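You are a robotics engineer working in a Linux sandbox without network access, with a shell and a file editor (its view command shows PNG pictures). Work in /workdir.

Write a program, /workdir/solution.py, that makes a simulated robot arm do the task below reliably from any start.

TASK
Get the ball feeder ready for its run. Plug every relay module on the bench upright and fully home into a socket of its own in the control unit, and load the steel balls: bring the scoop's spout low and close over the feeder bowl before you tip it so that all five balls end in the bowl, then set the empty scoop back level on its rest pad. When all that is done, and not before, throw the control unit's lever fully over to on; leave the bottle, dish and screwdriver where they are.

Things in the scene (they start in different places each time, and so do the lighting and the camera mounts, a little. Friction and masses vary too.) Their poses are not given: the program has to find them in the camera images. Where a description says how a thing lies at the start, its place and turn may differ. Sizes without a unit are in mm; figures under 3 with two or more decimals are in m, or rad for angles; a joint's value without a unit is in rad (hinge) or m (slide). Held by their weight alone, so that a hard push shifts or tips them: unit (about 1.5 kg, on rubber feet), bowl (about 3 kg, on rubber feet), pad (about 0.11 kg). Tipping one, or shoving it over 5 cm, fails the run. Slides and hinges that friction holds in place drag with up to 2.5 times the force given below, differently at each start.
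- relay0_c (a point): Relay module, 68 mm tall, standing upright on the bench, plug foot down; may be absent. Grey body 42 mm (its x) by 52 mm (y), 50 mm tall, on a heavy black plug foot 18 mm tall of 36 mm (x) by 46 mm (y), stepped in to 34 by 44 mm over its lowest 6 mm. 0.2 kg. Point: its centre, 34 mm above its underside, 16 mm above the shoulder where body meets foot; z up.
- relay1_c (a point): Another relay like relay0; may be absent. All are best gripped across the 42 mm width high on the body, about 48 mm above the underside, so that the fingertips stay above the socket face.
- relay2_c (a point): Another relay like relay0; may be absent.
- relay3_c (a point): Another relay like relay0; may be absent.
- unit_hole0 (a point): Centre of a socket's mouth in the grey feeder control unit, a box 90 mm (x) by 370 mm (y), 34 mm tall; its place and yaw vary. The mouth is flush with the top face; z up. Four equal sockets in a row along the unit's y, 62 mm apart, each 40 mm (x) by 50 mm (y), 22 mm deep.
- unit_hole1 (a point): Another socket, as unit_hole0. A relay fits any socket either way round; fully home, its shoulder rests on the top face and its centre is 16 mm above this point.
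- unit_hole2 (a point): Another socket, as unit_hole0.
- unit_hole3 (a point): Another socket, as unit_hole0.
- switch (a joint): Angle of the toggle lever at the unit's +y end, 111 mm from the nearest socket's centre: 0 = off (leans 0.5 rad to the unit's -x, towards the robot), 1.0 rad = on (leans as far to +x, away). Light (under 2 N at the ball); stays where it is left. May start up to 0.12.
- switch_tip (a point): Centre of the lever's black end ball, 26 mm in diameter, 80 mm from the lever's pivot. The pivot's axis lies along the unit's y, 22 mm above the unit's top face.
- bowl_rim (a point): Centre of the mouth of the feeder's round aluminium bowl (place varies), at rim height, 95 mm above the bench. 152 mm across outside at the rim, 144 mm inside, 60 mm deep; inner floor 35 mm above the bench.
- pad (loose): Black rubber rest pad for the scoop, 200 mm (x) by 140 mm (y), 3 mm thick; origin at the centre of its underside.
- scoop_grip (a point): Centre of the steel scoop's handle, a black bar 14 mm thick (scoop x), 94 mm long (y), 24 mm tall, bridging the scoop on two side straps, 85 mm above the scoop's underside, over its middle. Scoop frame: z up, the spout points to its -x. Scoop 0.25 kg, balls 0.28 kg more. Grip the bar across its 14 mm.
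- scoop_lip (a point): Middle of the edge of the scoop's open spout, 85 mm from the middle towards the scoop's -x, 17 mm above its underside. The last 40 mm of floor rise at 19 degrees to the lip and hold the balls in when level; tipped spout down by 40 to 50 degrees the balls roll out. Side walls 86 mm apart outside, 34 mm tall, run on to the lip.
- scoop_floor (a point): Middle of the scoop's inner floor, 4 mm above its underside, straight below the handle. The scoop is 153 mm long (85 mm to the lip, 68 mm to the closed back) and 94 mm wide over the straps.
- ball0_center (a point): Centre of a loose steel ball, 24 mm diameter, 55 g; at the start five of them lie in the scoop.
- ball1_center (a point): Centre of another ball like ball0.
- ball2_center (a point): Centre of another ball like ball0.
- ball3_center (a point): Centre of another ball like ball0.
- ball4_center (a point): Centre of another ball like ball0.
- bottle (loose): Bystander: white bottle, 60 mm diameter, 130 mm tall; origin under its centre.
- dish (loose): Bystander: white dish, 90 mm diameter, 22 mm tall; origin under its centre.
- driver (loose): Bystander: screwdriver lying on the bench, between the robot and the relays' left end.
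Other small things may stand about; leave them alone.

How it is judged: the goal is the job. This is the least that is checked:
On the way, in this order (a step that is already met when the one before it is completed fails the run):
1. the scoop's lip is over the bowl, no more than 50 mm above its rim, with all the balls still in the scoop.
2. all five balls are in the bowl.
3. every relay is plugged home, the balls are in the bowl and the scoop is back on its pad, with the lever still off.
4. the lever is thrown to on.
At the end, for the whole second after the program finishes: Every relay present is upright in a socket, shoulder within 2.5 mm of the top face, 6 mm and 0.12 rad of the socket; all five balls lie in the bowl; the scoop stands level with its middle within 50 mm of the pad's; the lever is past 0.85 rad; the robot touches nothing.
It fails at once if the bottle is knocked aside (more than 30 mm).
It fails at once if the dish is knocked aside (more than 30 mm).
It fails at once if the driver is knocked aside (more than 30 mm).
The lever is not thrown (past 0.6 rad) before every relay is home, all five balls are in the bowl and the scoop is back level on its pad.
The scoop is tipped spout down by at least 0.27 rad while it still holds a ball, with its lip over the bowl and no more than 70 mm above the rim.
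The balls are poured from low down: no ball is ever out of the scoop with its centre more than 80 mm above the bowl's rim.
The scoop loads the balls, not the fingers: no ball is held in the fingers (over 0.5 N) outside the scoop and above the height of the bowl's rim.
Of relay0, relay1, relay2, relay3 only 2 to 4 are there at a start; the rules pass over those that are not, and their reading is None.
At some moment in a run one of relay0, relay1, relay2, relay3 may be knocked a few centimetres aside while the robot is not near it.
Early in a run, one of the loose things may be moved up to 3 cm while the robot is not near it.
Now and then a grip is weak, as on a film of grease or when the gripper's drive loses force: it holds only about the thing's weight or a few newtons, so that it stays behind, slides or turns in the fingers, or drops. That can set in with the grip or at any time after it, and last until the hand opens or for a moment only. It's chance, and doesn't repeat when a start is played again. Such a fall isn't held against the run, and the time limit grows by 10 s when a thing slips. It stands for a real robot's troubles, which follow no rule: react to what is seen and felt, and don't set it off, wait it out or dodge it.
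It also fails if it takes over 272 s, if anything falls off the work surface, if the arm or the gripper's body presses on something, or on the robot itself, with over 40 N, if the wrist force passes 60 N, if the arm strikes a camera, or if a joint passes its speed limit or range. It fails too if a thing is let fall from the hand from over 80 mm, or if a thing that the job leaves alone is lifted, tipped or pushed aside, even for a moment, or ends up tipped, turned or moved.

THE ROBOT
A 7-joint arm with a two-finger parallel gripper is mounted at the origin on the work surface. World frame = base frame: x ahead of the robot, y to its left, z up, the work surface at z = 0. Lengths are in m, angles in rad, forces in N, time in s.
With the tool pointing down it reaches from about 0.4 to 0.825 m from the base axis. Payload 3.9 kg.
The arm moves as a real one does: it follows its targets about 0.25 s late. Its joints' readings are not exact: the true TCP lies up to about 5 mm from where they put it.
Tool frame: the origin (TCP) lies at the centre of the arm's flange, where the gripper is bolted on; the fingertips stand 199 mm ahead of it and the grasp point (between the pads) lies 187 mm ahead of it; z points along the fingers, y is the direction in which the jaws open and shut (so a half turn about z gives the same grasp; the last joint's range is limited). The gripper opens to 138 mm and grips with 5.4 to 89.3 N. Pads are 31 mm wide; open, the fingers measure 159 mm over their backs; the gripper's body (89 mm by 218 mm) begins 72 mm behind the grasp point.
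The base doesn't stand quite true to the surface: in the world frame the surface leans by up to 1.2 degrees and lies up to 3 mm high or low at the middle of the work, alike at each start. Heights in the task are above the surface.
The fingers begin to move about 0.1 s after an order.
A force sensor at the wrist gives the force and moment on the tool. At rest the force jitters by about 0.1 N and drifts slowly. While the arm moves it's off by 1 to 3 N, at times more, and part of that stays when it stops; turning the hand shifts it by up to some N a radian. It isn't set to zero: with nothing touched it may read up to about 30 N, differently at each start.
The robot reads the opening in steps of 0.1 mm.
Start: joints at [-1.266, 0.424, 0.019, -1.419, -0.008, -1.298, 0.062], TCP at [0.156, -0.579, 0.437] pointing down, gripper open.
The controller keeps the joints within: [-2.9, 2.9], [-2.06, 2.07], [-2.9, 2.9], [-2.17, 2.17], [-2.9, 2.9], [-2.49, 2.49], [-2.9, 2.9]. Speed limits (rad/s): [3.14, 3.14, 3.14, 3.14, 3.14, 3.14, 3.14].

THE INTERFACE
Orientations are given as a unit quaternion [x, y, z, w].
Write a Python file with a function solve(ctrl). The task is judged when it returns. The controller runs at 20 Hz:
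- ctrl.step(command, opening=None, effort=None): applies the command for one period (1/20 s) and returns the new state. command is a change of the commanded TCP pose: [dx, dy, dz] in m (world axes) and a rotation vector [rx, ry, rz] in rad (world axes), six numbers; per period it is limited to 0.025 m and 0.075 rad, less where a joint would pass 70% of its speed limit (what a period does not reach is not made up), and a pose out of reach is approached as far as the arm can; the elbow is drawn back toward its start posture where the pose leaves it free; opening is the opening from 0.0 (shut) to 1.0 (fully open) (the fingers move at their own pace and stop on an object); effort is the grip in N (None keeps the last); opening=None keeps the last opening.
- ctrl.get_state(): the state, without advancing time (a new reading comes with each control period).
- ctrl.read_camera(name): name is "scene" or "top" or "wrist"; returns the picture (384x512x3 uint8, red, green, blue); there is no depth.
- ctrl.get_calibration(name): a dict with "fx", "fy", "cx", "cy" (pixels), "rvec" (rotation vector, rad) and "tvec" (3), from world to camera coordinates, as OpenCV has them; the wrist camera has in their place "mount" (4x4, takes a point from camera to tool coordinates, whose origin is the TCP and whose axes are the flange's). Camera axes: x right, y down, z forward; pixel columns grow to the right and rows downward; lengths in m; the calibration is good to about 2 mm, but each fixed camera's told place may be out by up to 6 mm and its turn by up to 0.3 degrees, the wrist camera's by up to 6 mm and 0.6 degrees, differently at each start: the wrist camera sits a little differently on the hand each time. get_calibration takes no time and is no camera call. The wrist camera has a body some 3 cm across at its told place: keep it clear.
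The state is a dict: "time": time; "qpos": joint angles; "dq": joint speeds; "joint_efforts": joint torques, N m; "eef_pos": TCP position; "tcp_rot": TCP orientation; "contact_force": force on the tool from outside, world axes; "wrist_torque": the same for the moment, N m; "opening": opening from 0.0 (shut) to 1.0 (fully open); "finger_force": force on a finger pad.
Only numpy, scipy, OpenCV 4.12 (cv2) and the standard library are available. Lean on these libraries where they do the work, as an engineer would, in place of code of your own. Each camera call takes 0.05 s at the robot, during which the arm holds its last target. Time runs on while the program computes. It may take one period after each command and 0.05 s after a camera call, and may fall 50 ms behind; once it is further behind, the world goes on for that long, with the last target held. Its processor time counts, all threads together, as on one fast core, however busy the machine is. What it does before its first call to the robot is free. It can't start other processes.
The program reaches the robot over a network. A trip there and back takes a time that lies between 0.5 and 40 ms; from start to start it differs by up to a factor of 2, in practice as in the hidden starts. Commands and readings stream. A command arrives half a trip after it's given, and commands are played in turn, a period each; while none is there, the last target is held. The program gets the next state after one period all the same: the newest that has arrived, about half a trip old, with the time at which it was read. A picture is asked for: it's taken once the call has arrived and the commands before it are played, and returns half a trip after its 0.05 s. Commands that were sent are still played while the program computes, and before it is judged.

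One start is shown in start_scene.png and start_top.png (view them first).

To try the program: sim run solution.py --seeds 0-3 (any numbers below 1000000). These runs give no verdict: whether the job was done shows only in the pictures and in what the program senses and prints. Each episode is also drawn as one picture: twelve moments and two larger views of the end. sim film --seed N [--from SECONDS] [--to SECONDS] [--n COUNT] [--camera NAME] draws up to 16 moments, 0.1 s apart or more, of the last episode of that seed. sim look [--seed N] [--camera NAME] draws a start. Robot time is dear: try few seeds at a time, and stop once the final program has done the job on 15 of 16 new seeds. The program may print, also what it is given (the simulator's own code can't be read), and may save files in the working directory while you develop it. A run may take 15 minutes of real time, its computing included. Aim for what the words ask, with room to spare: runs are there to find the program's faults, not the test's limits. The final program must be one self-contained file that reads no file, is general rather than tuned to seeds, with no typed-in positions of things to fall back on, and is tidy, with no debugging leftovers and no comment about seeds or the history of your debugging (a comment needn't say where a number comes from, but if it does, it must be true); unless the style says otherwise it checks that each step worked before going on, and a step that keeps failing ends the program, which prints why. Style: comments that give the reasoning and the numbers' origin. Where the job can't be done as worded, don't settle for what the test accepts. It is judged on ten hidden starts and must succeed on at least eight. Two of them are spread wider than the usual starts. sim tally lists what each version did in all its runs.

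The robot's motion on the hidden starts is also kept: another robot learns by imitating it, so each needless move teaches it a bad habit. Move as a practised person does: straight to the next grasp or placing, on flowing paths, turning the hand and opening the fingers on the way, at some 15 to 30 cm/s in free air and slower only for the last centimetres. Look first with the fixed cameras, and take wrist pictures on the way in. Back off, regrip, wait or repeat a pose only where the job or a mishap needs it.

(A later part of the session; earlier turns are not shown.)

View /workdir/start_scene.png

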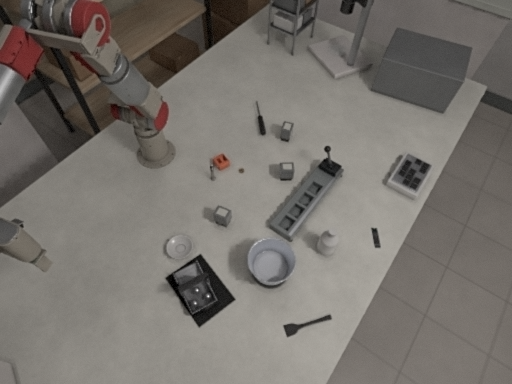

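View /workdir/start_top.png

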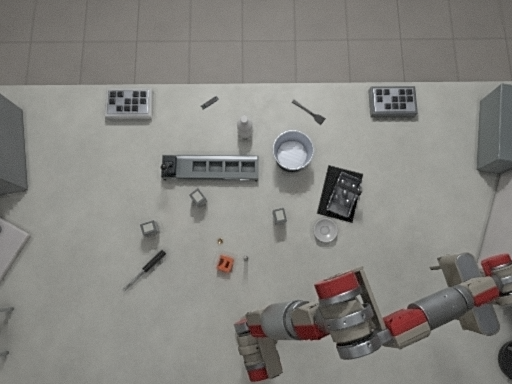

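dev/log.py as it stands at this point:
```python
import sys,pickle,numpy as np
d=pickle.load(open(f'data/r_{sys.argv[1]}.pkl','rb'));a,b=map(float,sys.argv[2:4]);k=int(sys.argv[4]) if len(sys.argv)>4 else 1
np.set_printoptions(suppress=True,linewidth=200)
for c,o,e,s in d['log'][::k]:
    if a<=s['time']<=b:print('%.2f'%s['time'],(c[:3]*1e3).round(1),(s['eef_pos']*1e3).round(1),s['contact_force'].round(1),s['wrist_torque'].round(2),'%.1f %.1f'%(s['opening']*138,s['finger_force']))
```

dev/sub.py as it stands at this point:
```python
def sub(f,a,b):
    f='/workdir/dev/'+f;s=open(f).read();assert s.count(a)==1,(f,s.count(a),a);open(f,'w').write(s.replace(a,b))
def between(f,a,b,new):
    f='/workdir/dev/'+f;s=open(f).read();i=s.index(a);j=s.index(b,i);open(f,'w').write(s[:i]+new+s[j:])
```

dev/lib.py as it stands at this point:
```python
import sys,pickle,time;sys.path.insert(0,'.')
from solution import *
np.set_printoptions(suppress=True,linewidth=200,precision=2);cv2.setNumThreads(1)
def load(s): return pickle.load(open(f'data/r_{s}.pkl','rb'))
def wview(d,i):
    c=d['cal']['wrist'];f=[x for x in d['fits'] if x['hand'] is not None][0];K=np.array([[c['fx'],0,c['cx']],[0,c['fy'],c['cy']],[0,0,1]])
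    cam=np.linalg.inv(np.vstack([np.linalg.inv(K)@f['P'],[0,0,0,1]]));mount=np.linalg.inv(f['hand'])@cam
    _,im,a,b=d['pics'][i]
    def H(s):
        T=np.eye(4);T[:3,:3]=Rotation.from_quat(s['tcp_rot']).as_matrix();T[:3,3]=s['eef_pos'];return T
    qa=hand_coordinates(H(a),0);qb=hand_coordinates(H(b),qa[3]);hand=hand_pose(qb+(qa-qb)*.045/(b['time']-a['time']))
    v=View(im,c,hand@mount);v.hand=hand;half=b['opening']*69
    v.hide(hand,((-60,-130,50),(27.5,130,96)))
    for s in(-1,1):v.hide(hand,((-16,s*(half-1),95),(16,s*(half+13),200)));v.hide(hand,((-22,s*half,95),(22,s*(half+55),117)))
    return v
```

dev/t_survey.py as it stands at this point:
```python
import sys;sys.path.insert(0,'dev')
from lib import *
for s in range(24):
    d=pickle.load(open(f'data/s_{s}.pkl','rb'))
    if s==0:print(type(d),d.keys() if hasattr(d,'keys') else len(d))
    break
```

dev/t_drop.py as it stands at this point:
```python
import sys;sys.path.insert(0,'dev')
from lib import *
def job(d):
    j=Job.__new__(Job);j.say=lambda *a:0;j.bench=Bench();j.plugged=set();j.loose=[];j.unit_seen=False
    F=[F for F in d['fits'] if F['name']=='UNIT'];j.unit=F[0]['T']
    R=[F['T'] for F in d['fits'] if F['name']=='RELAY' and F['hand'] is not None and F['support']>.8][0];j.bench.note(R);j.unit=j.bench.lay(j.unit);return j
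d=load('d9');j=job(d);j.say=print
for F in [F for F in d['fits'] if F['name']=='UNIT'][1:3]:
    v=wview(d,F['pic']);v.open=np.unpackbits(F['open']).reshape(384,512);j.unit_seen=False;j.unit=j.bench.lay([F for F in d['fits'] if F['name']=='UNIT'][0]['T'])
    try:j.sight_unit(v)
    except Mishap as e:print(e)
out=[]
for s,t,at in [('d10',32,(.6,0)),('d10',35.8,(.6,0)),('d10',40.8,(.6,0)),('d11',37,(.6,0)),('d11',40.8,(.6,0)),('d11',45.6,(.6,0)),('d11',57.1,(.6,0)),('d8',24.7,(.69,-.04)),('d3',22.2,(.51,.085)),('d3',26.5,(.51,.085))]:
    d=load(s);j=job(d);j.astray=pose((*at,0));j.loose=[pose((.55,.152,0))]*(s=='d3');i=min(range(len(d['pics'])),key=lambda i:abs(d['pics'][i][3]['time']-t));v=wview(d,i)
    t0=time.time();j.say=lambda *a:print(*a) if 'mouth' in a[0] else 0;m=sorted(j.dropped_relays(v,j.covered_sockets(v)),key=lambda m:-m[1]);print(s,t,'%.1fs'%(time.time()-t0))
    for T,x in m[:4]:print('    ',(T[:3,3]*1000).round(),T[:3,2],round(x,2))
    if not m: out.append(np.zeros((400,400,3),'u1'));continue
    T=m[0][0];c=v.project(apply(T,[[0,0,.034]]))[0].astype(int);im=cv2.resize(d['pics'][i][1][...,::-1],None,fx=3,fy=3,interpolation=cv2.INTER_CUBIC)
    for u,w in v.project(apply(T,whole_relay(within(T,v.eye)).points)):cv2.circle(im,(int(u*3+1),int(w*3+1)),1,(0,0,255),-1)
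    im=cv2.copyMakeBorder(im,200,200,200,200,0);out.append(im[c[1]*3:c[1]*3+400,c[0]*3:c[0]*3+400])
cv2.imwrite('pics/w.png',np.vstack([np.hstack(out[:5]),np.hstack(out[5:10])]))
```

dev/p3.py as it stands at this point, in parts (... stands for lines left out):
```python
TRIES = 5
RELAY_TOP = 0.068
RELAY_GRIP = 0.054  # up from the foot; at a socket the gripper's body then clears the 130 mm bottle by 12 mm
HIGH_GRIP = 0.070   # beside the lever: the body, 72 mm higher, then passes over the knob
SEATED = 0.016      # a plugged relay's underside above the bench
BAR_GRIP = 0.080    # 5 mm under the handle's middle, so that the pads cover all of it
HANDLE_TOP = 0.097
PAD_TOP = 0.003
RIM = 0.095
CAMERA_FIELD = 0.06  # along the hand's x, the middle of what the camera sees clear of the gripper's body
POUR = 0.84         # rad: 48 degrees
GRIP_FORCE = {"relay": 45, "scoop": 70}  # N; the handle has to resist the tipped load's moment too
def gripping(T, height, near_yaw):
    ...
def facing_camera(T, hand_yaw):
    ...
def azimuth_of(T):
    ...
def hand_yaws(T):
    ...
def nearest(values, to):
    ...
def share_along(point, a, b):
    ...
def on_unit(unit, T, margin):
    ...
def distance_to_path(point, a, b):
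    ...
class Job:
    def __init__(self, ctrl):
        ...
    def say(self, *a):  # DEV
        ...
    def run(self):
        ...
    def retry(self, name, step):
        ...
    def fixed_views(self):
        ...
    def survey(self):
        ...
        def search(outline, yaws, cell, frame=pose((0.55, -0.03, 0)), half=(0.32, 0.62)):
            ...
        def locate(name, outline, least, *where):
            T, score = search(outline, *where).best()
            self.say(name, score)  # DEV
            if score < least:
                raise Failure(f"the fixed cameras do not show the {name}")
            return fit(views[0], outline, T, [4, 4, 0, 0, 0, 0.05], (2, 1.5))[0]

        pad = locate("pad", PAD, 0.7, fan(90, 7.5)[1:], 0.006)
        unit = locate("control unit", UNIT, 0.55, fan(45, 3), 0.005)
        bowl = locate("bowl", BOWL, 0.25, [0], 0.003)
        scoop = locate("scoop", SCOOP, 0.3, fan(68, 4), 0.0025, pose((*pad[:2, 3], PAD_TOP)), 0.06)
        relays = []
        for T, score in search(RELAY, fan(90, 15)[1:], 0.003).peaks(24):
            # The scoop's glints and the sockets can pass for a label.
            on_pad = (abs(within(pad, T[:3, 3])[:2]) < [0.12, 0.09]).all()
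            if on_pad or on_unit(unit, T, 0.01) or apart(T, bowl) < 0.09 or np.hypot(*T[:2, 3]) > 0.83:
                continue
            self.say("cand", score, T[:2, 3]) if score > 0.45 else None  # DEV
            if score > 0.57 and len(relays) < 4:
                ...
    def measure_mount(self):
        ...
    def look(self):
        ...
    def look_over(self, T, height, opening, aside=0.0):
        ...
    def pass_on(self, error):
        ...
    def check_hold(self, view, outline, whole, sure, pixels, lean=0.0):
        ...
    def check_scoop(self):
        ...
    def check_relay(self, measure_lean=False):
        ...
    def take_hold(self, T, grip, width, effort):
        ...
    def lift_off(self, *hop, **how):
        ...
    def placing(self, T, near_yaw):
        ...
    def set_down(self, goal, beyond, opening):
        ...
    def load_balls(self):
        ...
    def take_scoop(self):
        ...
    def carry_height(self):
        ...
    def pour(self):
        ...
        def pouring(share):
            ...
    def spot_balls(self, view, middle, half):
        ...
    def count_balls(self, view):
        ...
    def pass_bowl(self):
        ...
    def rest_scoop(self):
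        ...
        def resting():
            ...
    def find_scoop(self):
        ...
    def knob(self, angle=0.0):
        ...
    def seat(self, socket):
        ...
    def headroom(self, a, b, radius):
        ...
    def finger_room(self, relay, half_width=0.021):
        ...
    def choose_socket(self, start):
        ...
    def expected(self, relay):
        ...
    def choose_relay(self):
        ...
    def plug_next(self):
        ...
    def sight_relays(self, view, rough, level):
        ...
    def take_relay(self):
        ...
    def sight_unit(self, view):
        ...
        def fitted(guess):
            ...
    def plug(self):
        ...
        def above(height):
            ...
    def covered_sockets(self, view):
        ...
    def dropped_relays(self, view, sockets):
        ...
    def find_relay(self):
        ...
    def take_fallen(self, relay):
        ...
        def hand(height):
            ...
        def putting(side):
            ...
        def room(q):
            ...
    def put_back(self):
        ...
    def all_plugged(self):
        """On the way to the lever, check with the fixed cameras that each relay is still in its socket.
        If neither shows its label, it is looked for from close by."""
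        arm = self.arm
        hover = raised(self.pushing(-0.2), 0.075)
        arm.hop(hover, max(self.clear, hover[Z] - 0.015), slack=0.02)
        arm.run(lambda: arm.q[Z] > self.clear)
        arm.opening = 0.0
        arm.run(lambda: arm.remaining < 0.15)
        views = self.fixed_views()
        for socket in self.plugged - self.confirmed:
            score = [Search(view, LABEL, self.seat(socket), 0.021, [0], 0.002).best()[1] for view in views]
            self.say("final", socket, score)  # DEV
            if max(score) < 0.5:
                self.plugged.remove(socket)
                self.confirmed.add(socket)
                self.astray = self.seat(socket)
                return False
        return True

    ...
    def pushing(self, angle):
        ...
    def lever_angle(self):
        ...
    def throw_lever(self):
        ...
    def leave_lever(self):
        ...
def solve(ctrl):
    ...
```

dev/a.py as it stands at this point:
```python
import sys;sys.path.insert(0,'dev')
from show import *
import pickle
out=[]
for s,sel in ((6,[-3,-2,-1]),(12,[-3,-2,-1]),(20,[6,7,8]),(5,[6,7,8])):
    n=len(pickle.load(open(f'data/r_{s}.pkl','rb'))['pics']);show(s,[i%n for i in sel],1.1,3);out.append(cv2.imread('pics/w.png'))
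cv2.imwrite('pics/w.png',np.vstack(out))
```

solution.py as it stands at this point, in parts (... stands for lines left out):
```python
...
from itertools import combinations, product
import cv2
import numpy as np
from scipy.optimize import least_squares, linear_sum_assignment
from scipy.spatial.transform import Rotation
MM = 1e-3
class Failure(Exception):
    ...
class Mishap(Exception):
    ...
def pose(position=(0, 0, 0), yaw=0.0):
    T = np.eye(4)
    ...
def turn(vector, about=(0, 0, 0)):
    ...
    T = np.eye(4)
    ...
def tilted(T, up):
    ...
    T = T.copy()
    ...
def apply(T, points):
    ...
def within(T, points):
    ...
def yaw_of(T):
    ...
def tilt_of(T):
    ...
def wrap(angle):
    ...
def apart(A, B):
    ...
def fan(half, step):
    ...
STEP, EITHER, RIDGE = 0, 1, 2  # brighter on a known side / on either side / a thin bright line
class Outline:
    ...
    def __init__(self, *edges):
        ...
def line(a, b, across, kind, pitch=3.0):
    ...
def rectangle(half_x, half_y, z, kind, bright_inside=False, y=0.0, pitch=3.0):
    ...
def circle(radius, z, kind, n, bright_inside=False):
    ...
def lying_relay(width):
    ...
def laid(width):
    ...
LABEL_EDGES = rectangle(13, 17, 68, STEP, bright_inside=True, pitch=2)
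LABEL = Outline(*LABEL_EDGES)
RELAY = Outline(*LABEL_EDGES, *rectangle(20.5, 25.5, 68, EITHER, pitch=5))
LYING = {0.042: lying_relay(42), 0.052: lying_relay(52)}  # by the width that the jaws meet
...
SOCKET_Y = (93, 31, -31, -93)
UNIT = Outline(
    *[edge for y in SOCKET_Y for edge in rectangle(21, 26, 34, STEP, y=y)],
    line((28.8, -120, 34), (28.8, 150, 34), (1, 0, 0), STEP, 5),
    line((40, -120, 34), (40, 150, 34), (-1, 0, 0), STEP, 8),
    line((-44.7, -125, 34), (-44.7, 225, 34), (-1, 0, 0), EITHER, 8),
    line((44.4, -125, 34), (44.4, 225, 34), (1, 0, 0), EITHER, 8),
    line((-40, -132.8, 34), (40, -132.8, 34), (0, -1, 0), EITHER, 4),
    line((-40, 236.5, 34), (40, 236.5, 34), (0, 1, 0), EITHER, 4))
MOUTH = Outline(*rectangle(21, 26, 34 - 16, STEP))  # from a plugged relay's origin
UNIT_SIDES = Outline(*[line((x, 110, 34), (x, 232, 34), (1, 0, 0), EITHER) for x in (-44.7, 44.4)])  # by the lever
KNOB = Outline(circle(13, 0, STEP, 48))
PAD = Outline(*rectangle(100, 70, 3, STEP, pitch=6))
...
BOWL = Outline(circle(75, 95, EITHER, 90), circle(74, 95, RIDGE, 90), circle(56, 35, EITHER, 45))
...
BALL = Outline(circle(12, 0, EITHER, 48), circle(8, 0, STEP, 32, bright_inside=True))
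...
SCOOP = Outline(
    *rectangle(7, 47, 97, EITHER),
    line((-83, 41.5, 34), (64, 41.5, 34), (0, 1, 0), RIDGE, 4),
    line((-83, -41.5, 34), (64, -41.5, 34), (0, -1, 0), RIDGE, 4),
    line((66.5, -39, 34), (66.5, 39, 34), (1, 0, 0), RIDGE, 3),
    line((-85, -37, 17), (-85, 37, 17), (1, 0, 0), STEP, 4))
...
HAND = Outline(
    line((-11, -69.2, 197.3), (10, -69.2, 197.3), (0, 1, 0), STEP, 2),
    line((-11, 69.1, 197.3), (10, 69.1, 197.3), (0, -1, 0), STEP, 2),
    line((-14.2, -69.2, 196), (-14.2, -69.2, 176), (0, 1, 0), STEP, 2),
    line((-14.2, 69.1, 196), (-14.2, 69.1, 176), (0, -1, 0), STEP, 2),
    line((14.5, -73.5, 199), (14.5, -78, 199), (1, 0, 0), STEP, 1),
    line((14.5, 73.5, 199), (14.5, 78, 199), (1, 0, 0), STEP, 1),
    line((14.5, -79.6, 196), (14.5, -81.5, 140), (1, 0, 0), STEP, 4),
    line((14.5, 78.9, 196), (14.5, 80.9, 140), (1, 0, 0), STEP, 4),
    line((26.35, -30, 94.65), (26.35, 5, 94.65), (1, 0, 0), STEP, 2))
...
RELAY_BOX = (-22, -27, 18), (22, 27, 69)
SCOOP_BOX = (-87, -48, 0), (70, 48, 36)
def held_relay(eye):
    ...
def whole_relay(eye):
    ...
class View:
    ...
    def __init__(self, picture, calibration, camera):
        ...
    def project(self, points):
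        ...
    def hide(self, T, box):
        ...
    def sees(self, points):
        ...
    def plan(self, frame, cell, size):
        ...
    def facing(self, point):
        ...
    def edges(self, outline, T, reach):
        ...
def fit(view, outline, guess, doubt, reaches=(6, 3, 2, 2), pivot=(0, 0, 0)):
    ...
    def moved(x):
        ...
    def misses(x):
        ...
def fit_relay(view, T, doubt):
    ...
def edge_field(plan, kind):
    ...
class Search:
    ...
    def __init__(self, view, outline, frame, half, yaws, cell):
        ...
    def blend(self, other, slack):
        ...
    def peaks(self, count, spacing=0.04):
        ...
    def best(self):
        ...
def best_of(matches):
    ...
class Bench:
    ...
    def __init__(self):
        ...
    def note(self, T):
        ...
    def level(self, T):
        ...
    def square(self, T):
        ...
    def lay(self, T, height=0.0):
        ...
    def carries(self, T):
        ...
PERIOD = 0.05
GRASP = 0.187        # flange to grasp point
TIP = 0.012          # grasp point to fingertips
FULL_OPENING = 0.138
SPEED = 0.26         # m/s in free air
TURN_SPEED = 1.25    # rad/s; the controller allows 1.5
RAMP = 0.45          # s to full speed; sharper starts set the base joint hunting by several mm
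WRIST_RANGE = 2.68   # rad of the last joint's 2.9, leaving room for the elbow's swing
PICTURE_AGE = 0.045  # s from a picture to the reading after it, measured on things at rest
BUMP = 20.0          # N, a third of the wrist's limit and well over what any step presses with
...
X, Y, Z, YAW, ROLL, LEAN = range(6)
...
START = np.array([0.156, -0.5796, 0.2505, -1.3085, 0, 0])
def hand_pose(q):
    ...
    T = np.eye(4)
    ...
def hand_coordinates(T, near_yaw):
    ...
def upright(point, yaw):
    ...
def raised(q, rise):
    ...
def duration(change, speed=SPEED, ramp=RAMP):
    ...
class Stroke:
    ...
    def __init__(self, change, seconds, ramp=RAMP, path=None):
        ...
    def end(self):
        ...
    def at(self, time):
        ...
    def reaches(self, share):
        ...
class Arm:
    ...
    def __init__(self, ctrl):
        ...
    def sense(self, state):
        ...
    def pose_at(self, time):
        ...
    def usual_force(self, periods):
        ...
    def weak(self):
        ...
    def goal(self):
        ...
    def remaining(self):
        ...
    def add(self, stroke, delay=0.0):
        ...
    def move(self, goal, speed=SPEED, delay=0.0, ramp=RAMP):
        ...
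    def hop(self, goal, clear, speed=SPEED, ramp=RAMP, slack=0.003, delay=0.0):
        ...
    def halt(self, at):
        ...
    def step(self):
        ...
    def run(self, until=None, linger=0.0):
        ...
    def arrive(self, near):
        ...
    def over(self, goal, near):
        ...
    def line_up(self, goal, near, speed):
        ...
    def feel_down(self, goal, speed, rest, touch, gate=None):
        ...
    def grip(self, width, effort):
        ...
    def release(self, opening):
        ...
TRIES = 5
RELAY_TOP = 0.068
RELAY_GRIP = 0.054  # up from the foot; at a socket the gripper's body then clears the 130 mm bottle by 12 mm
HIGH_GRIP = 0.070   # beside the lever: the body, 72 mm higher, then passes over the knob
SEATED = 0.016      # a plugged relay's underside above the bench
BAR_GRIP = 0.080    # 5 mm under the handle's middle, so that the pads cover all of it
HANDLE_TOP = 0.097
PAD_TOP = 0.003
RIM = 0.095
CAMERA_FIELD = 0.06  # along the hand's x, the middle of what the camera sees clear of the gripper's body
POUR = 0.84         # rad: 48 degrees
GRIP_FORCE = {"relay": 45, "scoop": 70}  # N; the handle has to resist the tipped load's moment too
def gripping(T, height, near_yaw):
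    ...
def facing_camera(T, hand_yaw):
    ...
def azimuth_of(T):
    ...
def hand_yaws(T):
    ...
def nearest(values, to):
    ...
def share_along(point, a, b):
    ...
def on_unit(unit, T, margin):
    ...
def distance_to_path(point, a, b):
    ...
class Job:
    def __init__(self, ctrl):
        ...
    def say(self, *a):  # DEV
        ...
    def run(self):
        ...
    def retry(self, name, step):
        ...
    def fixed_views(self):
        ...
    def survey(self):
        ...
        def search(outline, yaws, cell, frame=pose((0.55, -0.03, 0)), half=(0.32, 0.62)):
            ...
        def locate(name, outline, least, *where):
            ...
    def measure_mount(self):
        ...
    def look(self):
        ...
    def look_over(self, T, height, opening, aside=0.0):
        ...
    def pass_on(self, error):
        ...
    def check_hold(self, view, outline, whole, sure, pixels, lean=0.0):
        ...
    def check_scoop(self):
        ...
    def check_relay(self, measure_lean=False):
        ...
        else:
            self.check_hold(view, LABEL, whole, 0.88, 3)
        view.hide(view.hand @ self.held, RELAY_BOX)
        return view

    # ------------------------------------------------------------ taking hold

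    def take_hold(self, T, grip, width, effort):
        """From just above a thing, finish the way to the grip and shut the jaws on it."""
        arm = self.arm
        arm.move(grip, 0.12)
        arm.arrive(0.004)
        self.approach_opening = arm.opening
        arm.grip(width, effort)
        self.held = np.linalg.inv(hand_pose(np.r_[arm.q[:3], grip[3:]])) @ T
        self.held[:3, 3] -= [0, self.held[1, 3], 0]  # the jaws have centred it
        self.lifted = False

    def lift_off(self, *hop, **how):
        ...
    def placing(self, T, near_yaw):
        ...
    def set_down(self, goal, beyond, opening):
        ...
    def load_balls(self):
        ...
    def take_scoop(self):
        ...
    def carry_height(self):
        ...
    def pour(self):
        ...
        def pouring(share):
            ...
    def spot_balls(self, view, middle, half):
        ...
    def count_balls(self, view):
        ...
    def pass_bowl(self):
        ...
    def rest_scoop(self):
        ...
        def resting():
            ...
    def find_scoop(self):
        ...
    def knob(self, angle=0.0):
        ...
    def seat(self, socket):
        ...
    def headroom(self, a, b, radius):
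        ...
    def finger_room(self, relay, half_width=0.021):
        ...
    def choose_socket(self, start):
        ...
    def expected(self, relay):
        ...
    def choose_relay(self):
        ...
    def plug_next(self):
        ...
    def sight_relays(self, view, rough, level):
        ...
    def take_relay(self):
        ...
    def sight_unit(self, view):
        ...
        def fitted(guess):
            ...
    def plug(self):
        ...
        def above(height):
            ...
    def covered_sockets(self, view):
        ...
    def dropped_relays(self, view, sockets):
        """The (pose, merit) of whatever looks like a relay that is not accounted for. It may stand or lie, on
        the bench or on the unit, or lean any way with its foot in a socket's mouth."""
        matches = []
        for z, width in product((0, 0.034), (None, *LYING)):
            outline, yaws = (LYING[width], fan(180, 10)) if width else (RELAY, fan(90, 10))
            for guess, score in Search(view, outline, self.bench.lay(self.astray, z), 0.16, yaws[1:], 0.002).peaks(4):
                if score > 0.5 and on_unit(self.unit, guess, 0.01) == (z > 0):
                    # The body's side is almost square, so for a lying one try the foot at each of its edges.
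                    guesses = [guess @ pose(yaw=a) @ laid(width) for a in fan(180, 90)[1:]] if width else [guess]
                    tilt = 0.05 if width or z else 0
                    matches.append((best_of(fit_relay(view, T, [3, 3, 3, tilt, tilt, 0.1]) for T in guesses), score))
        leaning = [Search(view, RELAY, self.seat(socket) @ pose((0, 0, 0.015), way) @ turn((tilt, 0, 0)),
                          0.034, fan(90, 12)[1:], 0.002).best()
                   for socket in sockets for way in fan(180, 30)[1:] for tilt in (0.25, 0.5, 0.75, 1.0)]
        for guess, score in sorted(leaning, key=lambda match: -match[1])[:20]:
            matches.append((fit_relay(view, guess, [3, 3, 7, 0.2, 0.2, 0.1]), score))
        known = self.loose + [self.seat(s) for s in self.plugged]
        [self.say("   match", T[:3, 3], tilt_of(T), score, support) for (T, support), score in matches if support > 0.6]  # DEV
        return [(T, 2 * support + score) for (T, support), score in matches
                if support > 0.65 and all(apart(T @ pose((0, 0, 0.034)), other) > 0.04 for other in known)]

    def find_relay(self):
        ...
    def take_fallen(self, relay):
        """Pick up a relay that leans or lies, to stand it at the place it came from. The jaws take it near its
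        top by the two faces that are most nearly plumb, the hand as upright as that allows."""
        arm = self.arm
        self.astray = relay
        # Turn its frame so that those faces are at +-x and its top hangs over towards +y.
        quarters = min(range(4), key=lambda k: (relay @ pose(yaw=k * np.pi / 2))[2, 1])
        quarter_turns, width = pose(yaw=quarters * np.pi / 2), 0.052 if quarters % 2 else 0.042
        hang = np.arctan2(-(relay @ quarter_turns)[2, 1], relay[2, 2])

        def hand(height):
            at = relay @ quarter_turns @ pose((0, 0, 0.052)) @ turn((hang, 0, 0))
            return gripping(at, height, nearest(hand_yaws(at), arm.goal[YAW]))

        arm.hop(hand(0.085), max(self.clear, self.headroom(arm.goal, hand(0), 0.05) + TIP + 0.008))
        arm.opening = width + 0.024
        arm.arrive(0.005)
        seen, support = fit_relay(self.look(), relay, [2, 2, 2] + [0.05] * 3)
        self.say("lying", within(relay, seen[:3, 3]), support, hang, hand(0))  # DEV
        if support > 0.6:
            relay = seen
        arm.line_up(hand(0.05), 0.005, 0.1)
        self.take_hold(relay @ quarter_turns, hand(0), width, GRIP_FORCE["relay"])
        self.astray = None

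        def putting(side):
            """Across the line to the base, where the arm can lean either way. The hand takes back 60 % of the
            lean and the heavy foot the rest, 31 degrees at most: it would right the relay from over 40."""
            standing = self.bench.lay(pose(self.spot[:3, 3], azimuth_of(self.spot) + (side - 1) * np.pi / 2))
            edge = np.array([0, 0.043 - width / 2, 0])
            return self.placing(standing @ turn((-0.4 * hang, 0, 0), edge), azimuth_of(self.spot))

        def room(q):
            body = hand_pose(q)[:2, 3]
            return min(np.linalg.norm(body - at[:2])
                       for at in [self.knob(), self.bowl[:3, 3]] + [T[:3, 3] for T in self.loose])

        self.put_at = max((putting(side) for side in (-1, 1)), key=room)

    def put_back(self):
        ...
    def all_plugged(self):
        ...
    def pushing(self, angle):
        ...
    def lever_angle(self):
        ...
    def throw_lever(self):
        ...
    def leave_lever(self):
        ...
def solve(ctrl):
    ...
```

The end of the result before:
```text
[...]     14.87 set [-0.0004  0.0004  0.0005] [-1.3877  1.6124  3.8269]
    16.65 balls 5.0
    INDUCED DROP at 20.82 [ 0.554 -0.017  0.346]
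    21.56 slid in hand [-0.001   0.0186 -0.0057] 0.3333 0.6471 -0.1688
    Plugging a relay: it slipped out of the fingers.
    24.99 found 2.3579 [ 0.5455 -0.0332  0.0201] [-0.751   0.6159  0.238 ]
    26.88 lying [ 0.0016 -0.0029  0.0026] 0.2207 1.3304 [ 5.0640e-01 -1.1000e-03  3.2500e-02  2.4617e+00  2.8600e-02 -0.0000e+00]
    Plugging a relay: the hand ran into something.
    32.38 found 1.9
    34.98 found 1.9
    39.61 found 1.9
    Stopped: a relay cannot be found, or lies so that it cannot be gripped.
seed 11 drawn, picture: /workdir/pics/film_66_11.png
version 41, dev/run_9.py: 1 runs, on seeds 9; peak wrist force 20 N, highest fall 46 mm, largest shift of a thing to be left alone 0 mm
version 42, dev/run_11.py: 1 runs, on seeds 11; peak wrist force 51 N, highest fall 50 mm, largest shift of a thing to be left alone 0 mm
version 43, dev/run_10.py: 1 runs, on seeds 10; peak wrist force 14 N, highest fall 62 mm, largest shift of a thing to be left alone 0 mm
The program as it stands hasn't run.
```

```bash
cd /workdir; cp data/r_11.pkl data/r_e11.pkl; sim film --seed 11 --from 21 --to 40 --n 16 --camera wrist; python3 dev/log.py 11 27.6 29.6 2; python3 dev/log.py 9 23.5 25 1
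```

View /workdir/pics/part_6_11.png

```text
picture: /workdir/pics/part_6_11.png
27.68 [-0.1 -0.1 -5. ] [510.7   4.4 275.4] [-10.5   7.5  -7.9] [-0.   -0.16 -0.03] 76.0 0.0
27.77 [-0.1 -0.1 -5.7] [510.6   4.3 267.6] [-11.1   8.1  -7.1] [ 0.   -0.17 -0.04] 76.0 0.0
27.88 [-0.1 -0.1 -5.1] [510.6   4.1 258.8] [-9.8  8.6 -7.2] [-0.   -0.15 -0.04] 76.0 0.0
27.98 [-0.1 -0.1 -3.4] [510.5   4.3 248.9] [-11.5   9.4  -7.2] [ 0.2  -0.13  0.01] 76.0 0.4
28.07 [-0.  -0.  -1.4] [511.9   5.  244.8] [-22.   13.7  43.9] [2.61 0.37 0.35] 76.0 25.8
28.18 [ 0.4  0.8 10.7] [520.4   8.2 241.3] [ 4.9 11.4  3. ] [ 0.58 -2.07  0.01] 76.0 3.4
28.27 [0.  0.  4.3] [505.3   2.2 228.9] [-21.1   7.6 -16.2] [-0.05  0.65 -0.06] 76.0 0.0
28.38 [0.  0.  8.7] [509.   -1.3 235.1] [ -8.2   4.8 -10.7] [-0.33 -0.48 -0.01] 76.0 0.0
28.48 [ 0.   0.  12.1] [506.1   2.  244.3] [-13.5   8.9  -9.3] [-0.02 -0.02 -0.04] 76.0 0.0
28.57 [ 0.  -0.  12.9] [510.    5.7 260.5] [-9.5  8.2 -7.9] [-0.   -0.33 -0.04] 76.0 0.0
28.68 [ 1.  -1.2 10.7] [509.8   9.2 279.1] [-11.2  10.5  -8.6] [ 0.18 -0.12 -0.03] 76.0 0.0
28.77 [ 3.5 -4.2  6.5] [510.5   8.7 301.3] [-11.2   6.9  -8.1] [-0.02 -0.16 -0.03] 76.0 0.0
28.88 [ 6.3 -7.5  2.4] [512.    7.8 323. ] [-10.6   6.6  -6.9] [ 0.   -0.13 -0.03] 76.0 0.0
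28.98 [ 8.  -9.6  0.2] [516.2   4.3 340.7] [-9.7  9.  -7.2] [ 0.07 -0.11 -0.03] 76.0 0.0
29.07 [ 7.8 -9.3  0. ] [524.   -5.  353.1] [-10.9   9.4  -8.8] [ 0.07 -0.12 -0.03] 76.0 0.0
29.18 [ 5.7 -6.9  0. ] [534.9 -19.  362.1] [-10.8   8.6  -8.3] [ 0.01 -0.12 -0.02] 77.1 0.0
29.27 [ 2.9 -3.4  0. ] [548.6 -35.2 365.3] [-9.8  8.6 -7.5] [-0.03 -0.14 -0.02] 97.0 0.0
29.38 [ 0.6 -0.8  0. ] [562.1 -50.7 366.7] [-8.7  8.2 -8.2] [-0.04 -0.24 -0.  ] 108.4 0.0
29.48 [ 0. -0.  0.] [570.9 -64.4 367.1] [-9.6  7.7 -7.6] [-0.06 -0.19 -0.01] 109.8 0.0
29.57 [0. 0. 0.] [576.1 -75.8 367.2] [-9.4  6.  -8.2] [-0.24 -0.19 -0.  ] 110.0 0.0
23.53 [0. 0. 0.] [620.2 208.7 288.3] [ -6.4  -5.3 -12. ] [-0.15  0.04  0.05] 41.9 44.8
23.58 [0. 0. 0.] [620.5 208.1 287.9] [ -6.9  -5.1 -12.1] [-0.14  0.03  0.06] 41.9 44.8
23.63 [ 0.   0.  -1.7] [620.7 207.7 287.5] [ -7.   -5.4 -12.4] [-0.14  0.02  0.05] 41.9 44.8
23.68 [ 0.   0.  -1.7] [620.8 207.5 287.1] [ -6.8  -5.1 -12.3] [-0.14  0.02  0.06] 41.9 44.8
23.73 [ 0.   0.  -1.7] [620.8 207.4 286.7] [ -7.1  -5.3 -12.4] [-0.15  0.04  0.05] 41.9 44.8
23.78 [ 0.   0.  -1.7] [620.8 207.4 286.1] [ -6.9  -5.1 -12.6] [-0.17  0.02  0.06] 41.9 44.8
23.83 [ 0.   0.  -1.7] [620.7 207.6 285.5] [ -7.1  -5.3 -12.4] [-0.14  0.04  0.06] 41.9 44.8
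23.88 [ 0.   0.  -1.7] [620.7 208.  284.6] [ -7.   -4.9 -11.9] [-0.13  0.02  0.05] 41.9 44.8
23.93 [ 0.   0.  -1.7] [620.6 208.3 283.2] [ -6.8  -5.2 -12.4] [-0.12  0.02  0.07] 41.9 44.8
23.98 [ 0.   0.  -1.7] [620.4 208.5 281.6] [ -6.8  -5.6 -12.7] [-0.13  0.05  0.05] 41.9 44.8
24.03 [ 0.   0.  -1.7] [620.4 208.7 280.2] [ -7.3  -5.  -10.8] [-0.14  0.06  0.05] 43.9 0.0
24.08 [ 0.   0.  -1.7] [620.5 208.9 279.1] [ -6.9  -5.3 -10.1] [-0.13  0.03  0.05] 45.3 0.0
24.13 [ 0.   0.  -1.7] [620.5 209.  277.5] [ -7.6  -5.3 -10.6] [-0.14  0.02  0.04] 45.8 0.0
24.18 [ 0.   0.  -1.7] [620.4 209.1 275.7] [ -7.2  -4.9 -11.2] [-0.15  0.06  0.05] 46.0 0.0
24.23 [ 0.   0.  -1.7] [620.4 209.1 274. ] [ -7.2  -5.  -10.9] [-0.14  0.04  0.05] 46.1 0.0
24.28 [ 0.   0.  -1.7] [620.4 209.1 272.3] [ -6.6  -4.7 -10.3] [-0.13  0.04  0.05] 46.1 0.0
24.33 [ 0.   0.  -1.6] [620.3 209.1 270.6] [ -6.8  -4.9 -10.3] [-0.14  0.03  0.06] 46.1 0.0
24.38 [ 0.   0.  -1.5] [620.3 209.1 268.9] [ -6.6  -5.3 -10.8] [-0.14  0.06  0.04] 42.9 0.2
24.43 [ 0.   0.  -1.1] [620.3 209.1 268.7] [-7.8 -4.5 -2. ] [0.04 0.05 0.01] 42.1 44.7
24.48 [0.  0.  9.9] [620.4 209.3 268.6] [-7.8 -5.2  3.6] [-0.09  0.14 -0.01] 42.1 44.7
24.60 [0. 0. 0.] [620.4 209.6 268.5] [-9.9 -6.   9. ] [-0.22  0.6  -0.04] 42.1 44.8
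24.65 [0. 0. 0.] [620.4 209.6 268.5] [-10.5  -5.9   9.9] [-0.2   0.7  -0.03] 42.1 44.8
24.70 [0. 0. 0.] [620.5 209.8 267. ] [-7.  -5.2 -9.1] [-0.17 -0.01  0.04] 45.3 0.0
24.75 [0. 0. 0.] [620.3 210.3 264.3] [ -5.1  -3.5 -14.9] [-0.04 -0.13  0.04] 53.8 0.0
24.80 [0.  0.  0.2] [619.2 209.9 266.6] [-11.4  -5.8  -5.7] [-0.24  0.41  0.07] 57.9 0.0
24.85 [0.  0.  1.4] [619.7 210.3 265.7] [-6.6 -4.9 -9.5] [-0.18  0.05  0.05] 59.2 0.0
24.90 [0.  0.  3.3] [619.8 210.8 264.6] [ -7.7  -4.1 -12.1] [-0.11  0.1   0.07] 59.8 0.0
24.95 [-0.  -0.   5.6] [619.7 210.6 266.4] [-7.8 -5.3 -7.5] [-0.2   0.07  0.07] 59.9 0.0
25.00 [-0.1 -0.1  7.3] [619.8 210.4 265.7] [ -7.   -4.8 -12.1] [-0.14 -0.02  0.05] 59.9 0.0
```

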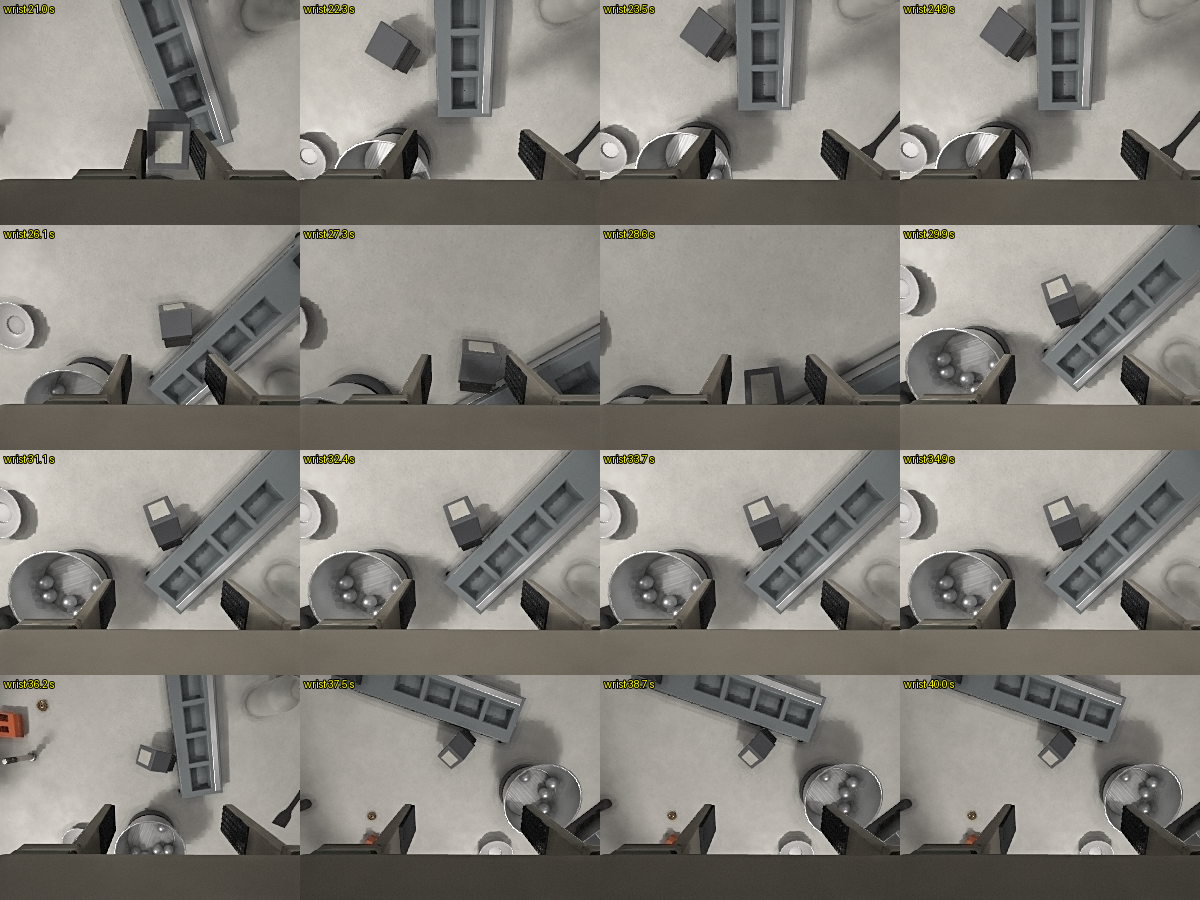

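```bash
cd /workdir/dev; python3 - <<'E'
from sub import *
sub('p3.py','''        if support > 0.6:
            relay = seen
        arm.line_up(hand(0.05), 0.005, 0.1)
        self.take_hold(relay @ quarter_turns, hand(0), width, GRIP_FORCE["relay"])''','''        if support < 0.55:
            raise Mishap("the fallen relay does not lie as it did")
        relay = seen
        arm.line_up(hand(0.05), 0.005, 0.1)
        self.take_hold(relay @ quarter_turns, hand(0), width, GRIP_FORCE["relay"], speed=0.05)''')
sub('p3.py','def take_hold(self, T, grip, width, effort):','def take_hold(self, T, grip, width, effort, speed=0.12):')
sub('p3.py','arm.move(grip, 0.12)','arm.move(grip, speed)')
sub('p3.py','''the bench or on the unit, or lean any way with its foot in a socket's mouth."""''','''the bench or on the unit, or lean any way with its foot in a socket's mouth or against something."""''')
between('p3.py','        leaning = [Search','        for guess, score in sorted(leaning','''        likeliest, _ = best_of([(self.astray, 0)] + [match for match, _ in matches if match[1] > 0.55])
        feet = [self.seat(socket) @ pose((0, 0, 0.015)) for socket in sockets] + [self.bench.lay(likeliest, 0.015)]
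        leaning = [Search(view, RELAY, foot @ pose(yaw=way) @ turn((tilt, 0, 0)), 0.034, fan(90, 12)[1:], 0.002).best()
                   for foot in feet for way in fan(180, 30)[1:] for tilt in (0.25, 0.5, 0.75, 1.0)]
''')
E
cd ..; cat dev/p1.py dev/p2.py dev/p3.py > solution.py
sed -i "s/('d10',35.8,(.6,0)),('d10',40.8,(.6,0)),('d11',37,(.6,0))/('e11',30,(.5455,-.033)),('e11',32.5,(.5455,-.033)),('e11',36.5,(.5455,-.033))/" dev/t_drop.py; python3 dev/t_drop.py | grep -v "mouth\|unit"
cat > dev/t_survey.py <<'E'
import sys;sys.path.insert(0,'dev')
from lib import *
for s in range(24):
    d=pickle.load(open(f'data/s_{s}.pkl','rb'))
    class C:
        def read_camera(s,n):return d[n]
    j=Job.__new__(Job);j.ctrl=C();j.calibration={n:d[n+'_cal'] for n in('top','scene','wrist')};L=[];j.say=lambda *a:L.append(a)
    pad,scoop,bowl,j.unit,rel=j.survey();V=j.fixed_views()
    e=max(Search(v,LABEL,j.seat(k),.021,[0],.002).best()[1] for v in V for k in range(4))
    print(s,[round(a[1],2) for a in L if a[0]!='survey'],len(rel),'empty socket %.2f'%e)
E
python3 dev/t_survey.py; grep -h final data/o_*.txt | awk '{gsub(/[\[\]]/,"");print ($4>$5?$4:$5)}' | sort -n | head -5
```

```text
d10 32 4.8s
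     [620. -40.  35.] [ 0.59 -0.13  0.8 ] 2.38
e11 30 4.0s
     [566. -42.  24.] [-0.57  0.33  0.75] 2.18
e11 32.5 3.9s
     [573. -44.  28.] [-0.75  0.41  0.52] 2.4
     [569. -42.  20.] [-0.65  0.36  0.67] 2.37
     [563. -39.  14.] [-0.52  0.29  0.81] 2.13
e11 36.5 3.8s
     [554. -33.  20.] [-0.47  0.28  0.84] 1.81
d11 40.8 5.6s
d11 45.6 4.6s
     [615. -46.  42.] [0.61 0.29 0.74] 2.48
     [615. -46.  45.] [0.61 0.29 0.74] 2.41
     [615. -46.  42.] [0.61 0.29 0.74] 2.41
     [615. -46.  44.] [0.61 0.28 0.74] 2.17
d11 57.1 5.6s
     [615. -47.  43.] [0.61 0.28 0.74] 2.43
d8 24.7 5.6s
     [692. -47.  35.] [0.04 0.44 0.9 ] 2.58
     [691. -47.  35.] [0.06 0.44 0.9 ] 2.43
     [656. -24.  79.] [0.98 0.08 0.2 ] 1.96
d3 22.2 5.9s
     [538.  94.  17.] [-0.87 -0.4   0.28] 2.03
     [663.  78.  39.] [0.   0.06 1.  ] 1.97
     [660. 135.  40.] [ 0.   -0.05  1.  ] 1.91
d3 26.5 4.7s
     [611.  84.  48.] [0.96 0.02 0.28] 1.84
0 [0.93, 0.82, 0.46, 0.55, 0.82, 0.77, 0.68, 0.45] 3 empty socket 0.64
1 [0.98, 0.82, 0.61, 0.57, 0.84, 0.81] 2 empty socket 0.64
2 [0.96, 0.8, 0.52, 0.6, 0.85, 0.82, 0.81, 0.47] 3 empty socket 0.63
3 [0.97, 0.85, 0.53, 0.55, 0.81, 0.8, 0.79, 0.77, 0.52] 4 empty socket 0.66
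4 [0.93, 0.84, 0.5, 0.51, 0.83, 0.8, 0.76] 3 empty socket 0.64
5 [0.97, 0.8, 0.52, 0.59, 0.86, 0.76, 0.75, 0.75, 0.47] 4 empty socket 0.73
6 [0.97, 0.87, 0.39, 0.44, 0.8, 0.76] 2 empty socket 0.62
7 [0.97, 0.85, 0.51, 0.54, 0.84, 0.82, 0.79] 3 empty socket 0.57
8 [0.97, 0.84, 0.38, 0.57, 0.8, 0.8, 0.46] 2 empty socket 0.64
9 [0.95, 0.79, 0.51, 0.52, 0.79, 0.75, 0.46] 2 empty socket 0.73
10 [0.98, 0.83, 0.44, 0.57, 0.77, 0.76] 2 empty socket 0.65
11 [0.97, 0.83, 0.49, 0.6, 0.87, 0.8] 2 empty socket 0.62
12 [0.98, 0.82, 0.48, 0.53, 0.8, 0.79, 0.78, 0.78] 4 empty socket 0.63
13 [0.97, 0.77, 0.41, 0.56, 0.81, 0.8, 0.8, 0.77, 0.46] 4 empty socket 0.73
14 [0.98, 0.83, 0.58, 0.49, 0.8, 0.78, 0.77] 3 empty socket 0.59
15 [0.97, 0.81, 0.44, 0.49, 0.84, 0.82, 0.82, 0.79] 4 empty socket 0.59
16 [0.95, 0.75, 0.52, 0.54, 0.79, 0.74] 2 empty socket 0.60
17 [0.96, 0.79, 0.5, 0.46, 0.78, 0.78, 0.75] 3 empty socket 0.71
18 [0.94, 0.85, 0.38, 0.59, 0.79, 0.79, 0.77, 0.76, 0.52] 4 empty socket 0.64
19 [0.93, 0.81, 0.43, 0.51, 0.77, 0.73] 2 empty socket 0.59
20 [0.96, 0.82, 0.44, 0.47, 0.85, 0.83] 2 empty socket 0.57
21 [0.98, 0.83, 0.52, 0.51, 0.86, 0.82, 0.77, 0.45] 3 empty socket 0.67
22 [0.96, 0.82, 0.52, 0.57, 0.86, 0.82, 0.82, 0.81, 0.47] 4 empty socket 0.58
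23 [0.92, 0.83, 0.5, 0.48, 0.81, 0.78, 0.76] 3 empty socket 0.61
0.8937
0.9054
0.9063
0.9116
0.9158
```

```bash
cd /workdir/dev; python3 - <<'E'
from sub import *
sub('p3.py','if max(score) < 0.5:','if max(score) < 0.8:')
sub('p3.py','''If neither shows its label, it is looked for from close by."""''','''If neither shows its label, it is looked for from close by. In practice pictures a label scores
        0.89 or more and an empty socket 0.73 at most."""''')
sub('p3.py','if score > 0.57 and','if score > 0.6 and')
E
cd ..; python3 - <<'E'
import pickle,numpy as np,cv2,sys
sys.path.insert(0,'.')
from scipy.spatial.transform import Rotation as R
d=pickle.load(open('data/r_9.pkl','rb'));L=[l[3] for l in d['log']]
t=np.array([l['time'] for l in L]);r=R.from_quat([l['tcp_rot'] for l in L]);p=np.array([l['eef_pos'] for l in L])+r.apply([0,0,.187])
dt=np.maximum(np.diff(t),.02);v=np.linalg.norm(np.diff(p,axis=0),axis=1)/dt;w=(r[1:]*r[:-1].inv()).magnitude()/dt
im=np.full((600,1900,3),255,'u1');X=lambda t:(t*47+10).astype(int)
for k in range(0,41,2):cv2.line(im,(k*47+10,0),(k*47+10,600),(225,225,225));cv2.putText(im,str(k),(k*47+10,595),0,.4,(0,0,0))
for y,tt,c in((280-v*700,t[1:],(0,0,200)),(280-w*100,t[1:],(0,160,0)),(580-p[:,2]*1000,t,(200,0,0)),(580-np.array([l['opening'] for l in L])*138,t,(0,120,220))):cv2.polylines(im,[np.c_[X(tt),y].astype(np.int32)],False,c,1,cv2.LINE_AA)
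for y in (280,210,140,70):cv2.line(im,(0,y),(1900,y),(200,200,200))
cv2.imwrite('pics/w.png',im)
E
```

View /workdir/pics/w.png

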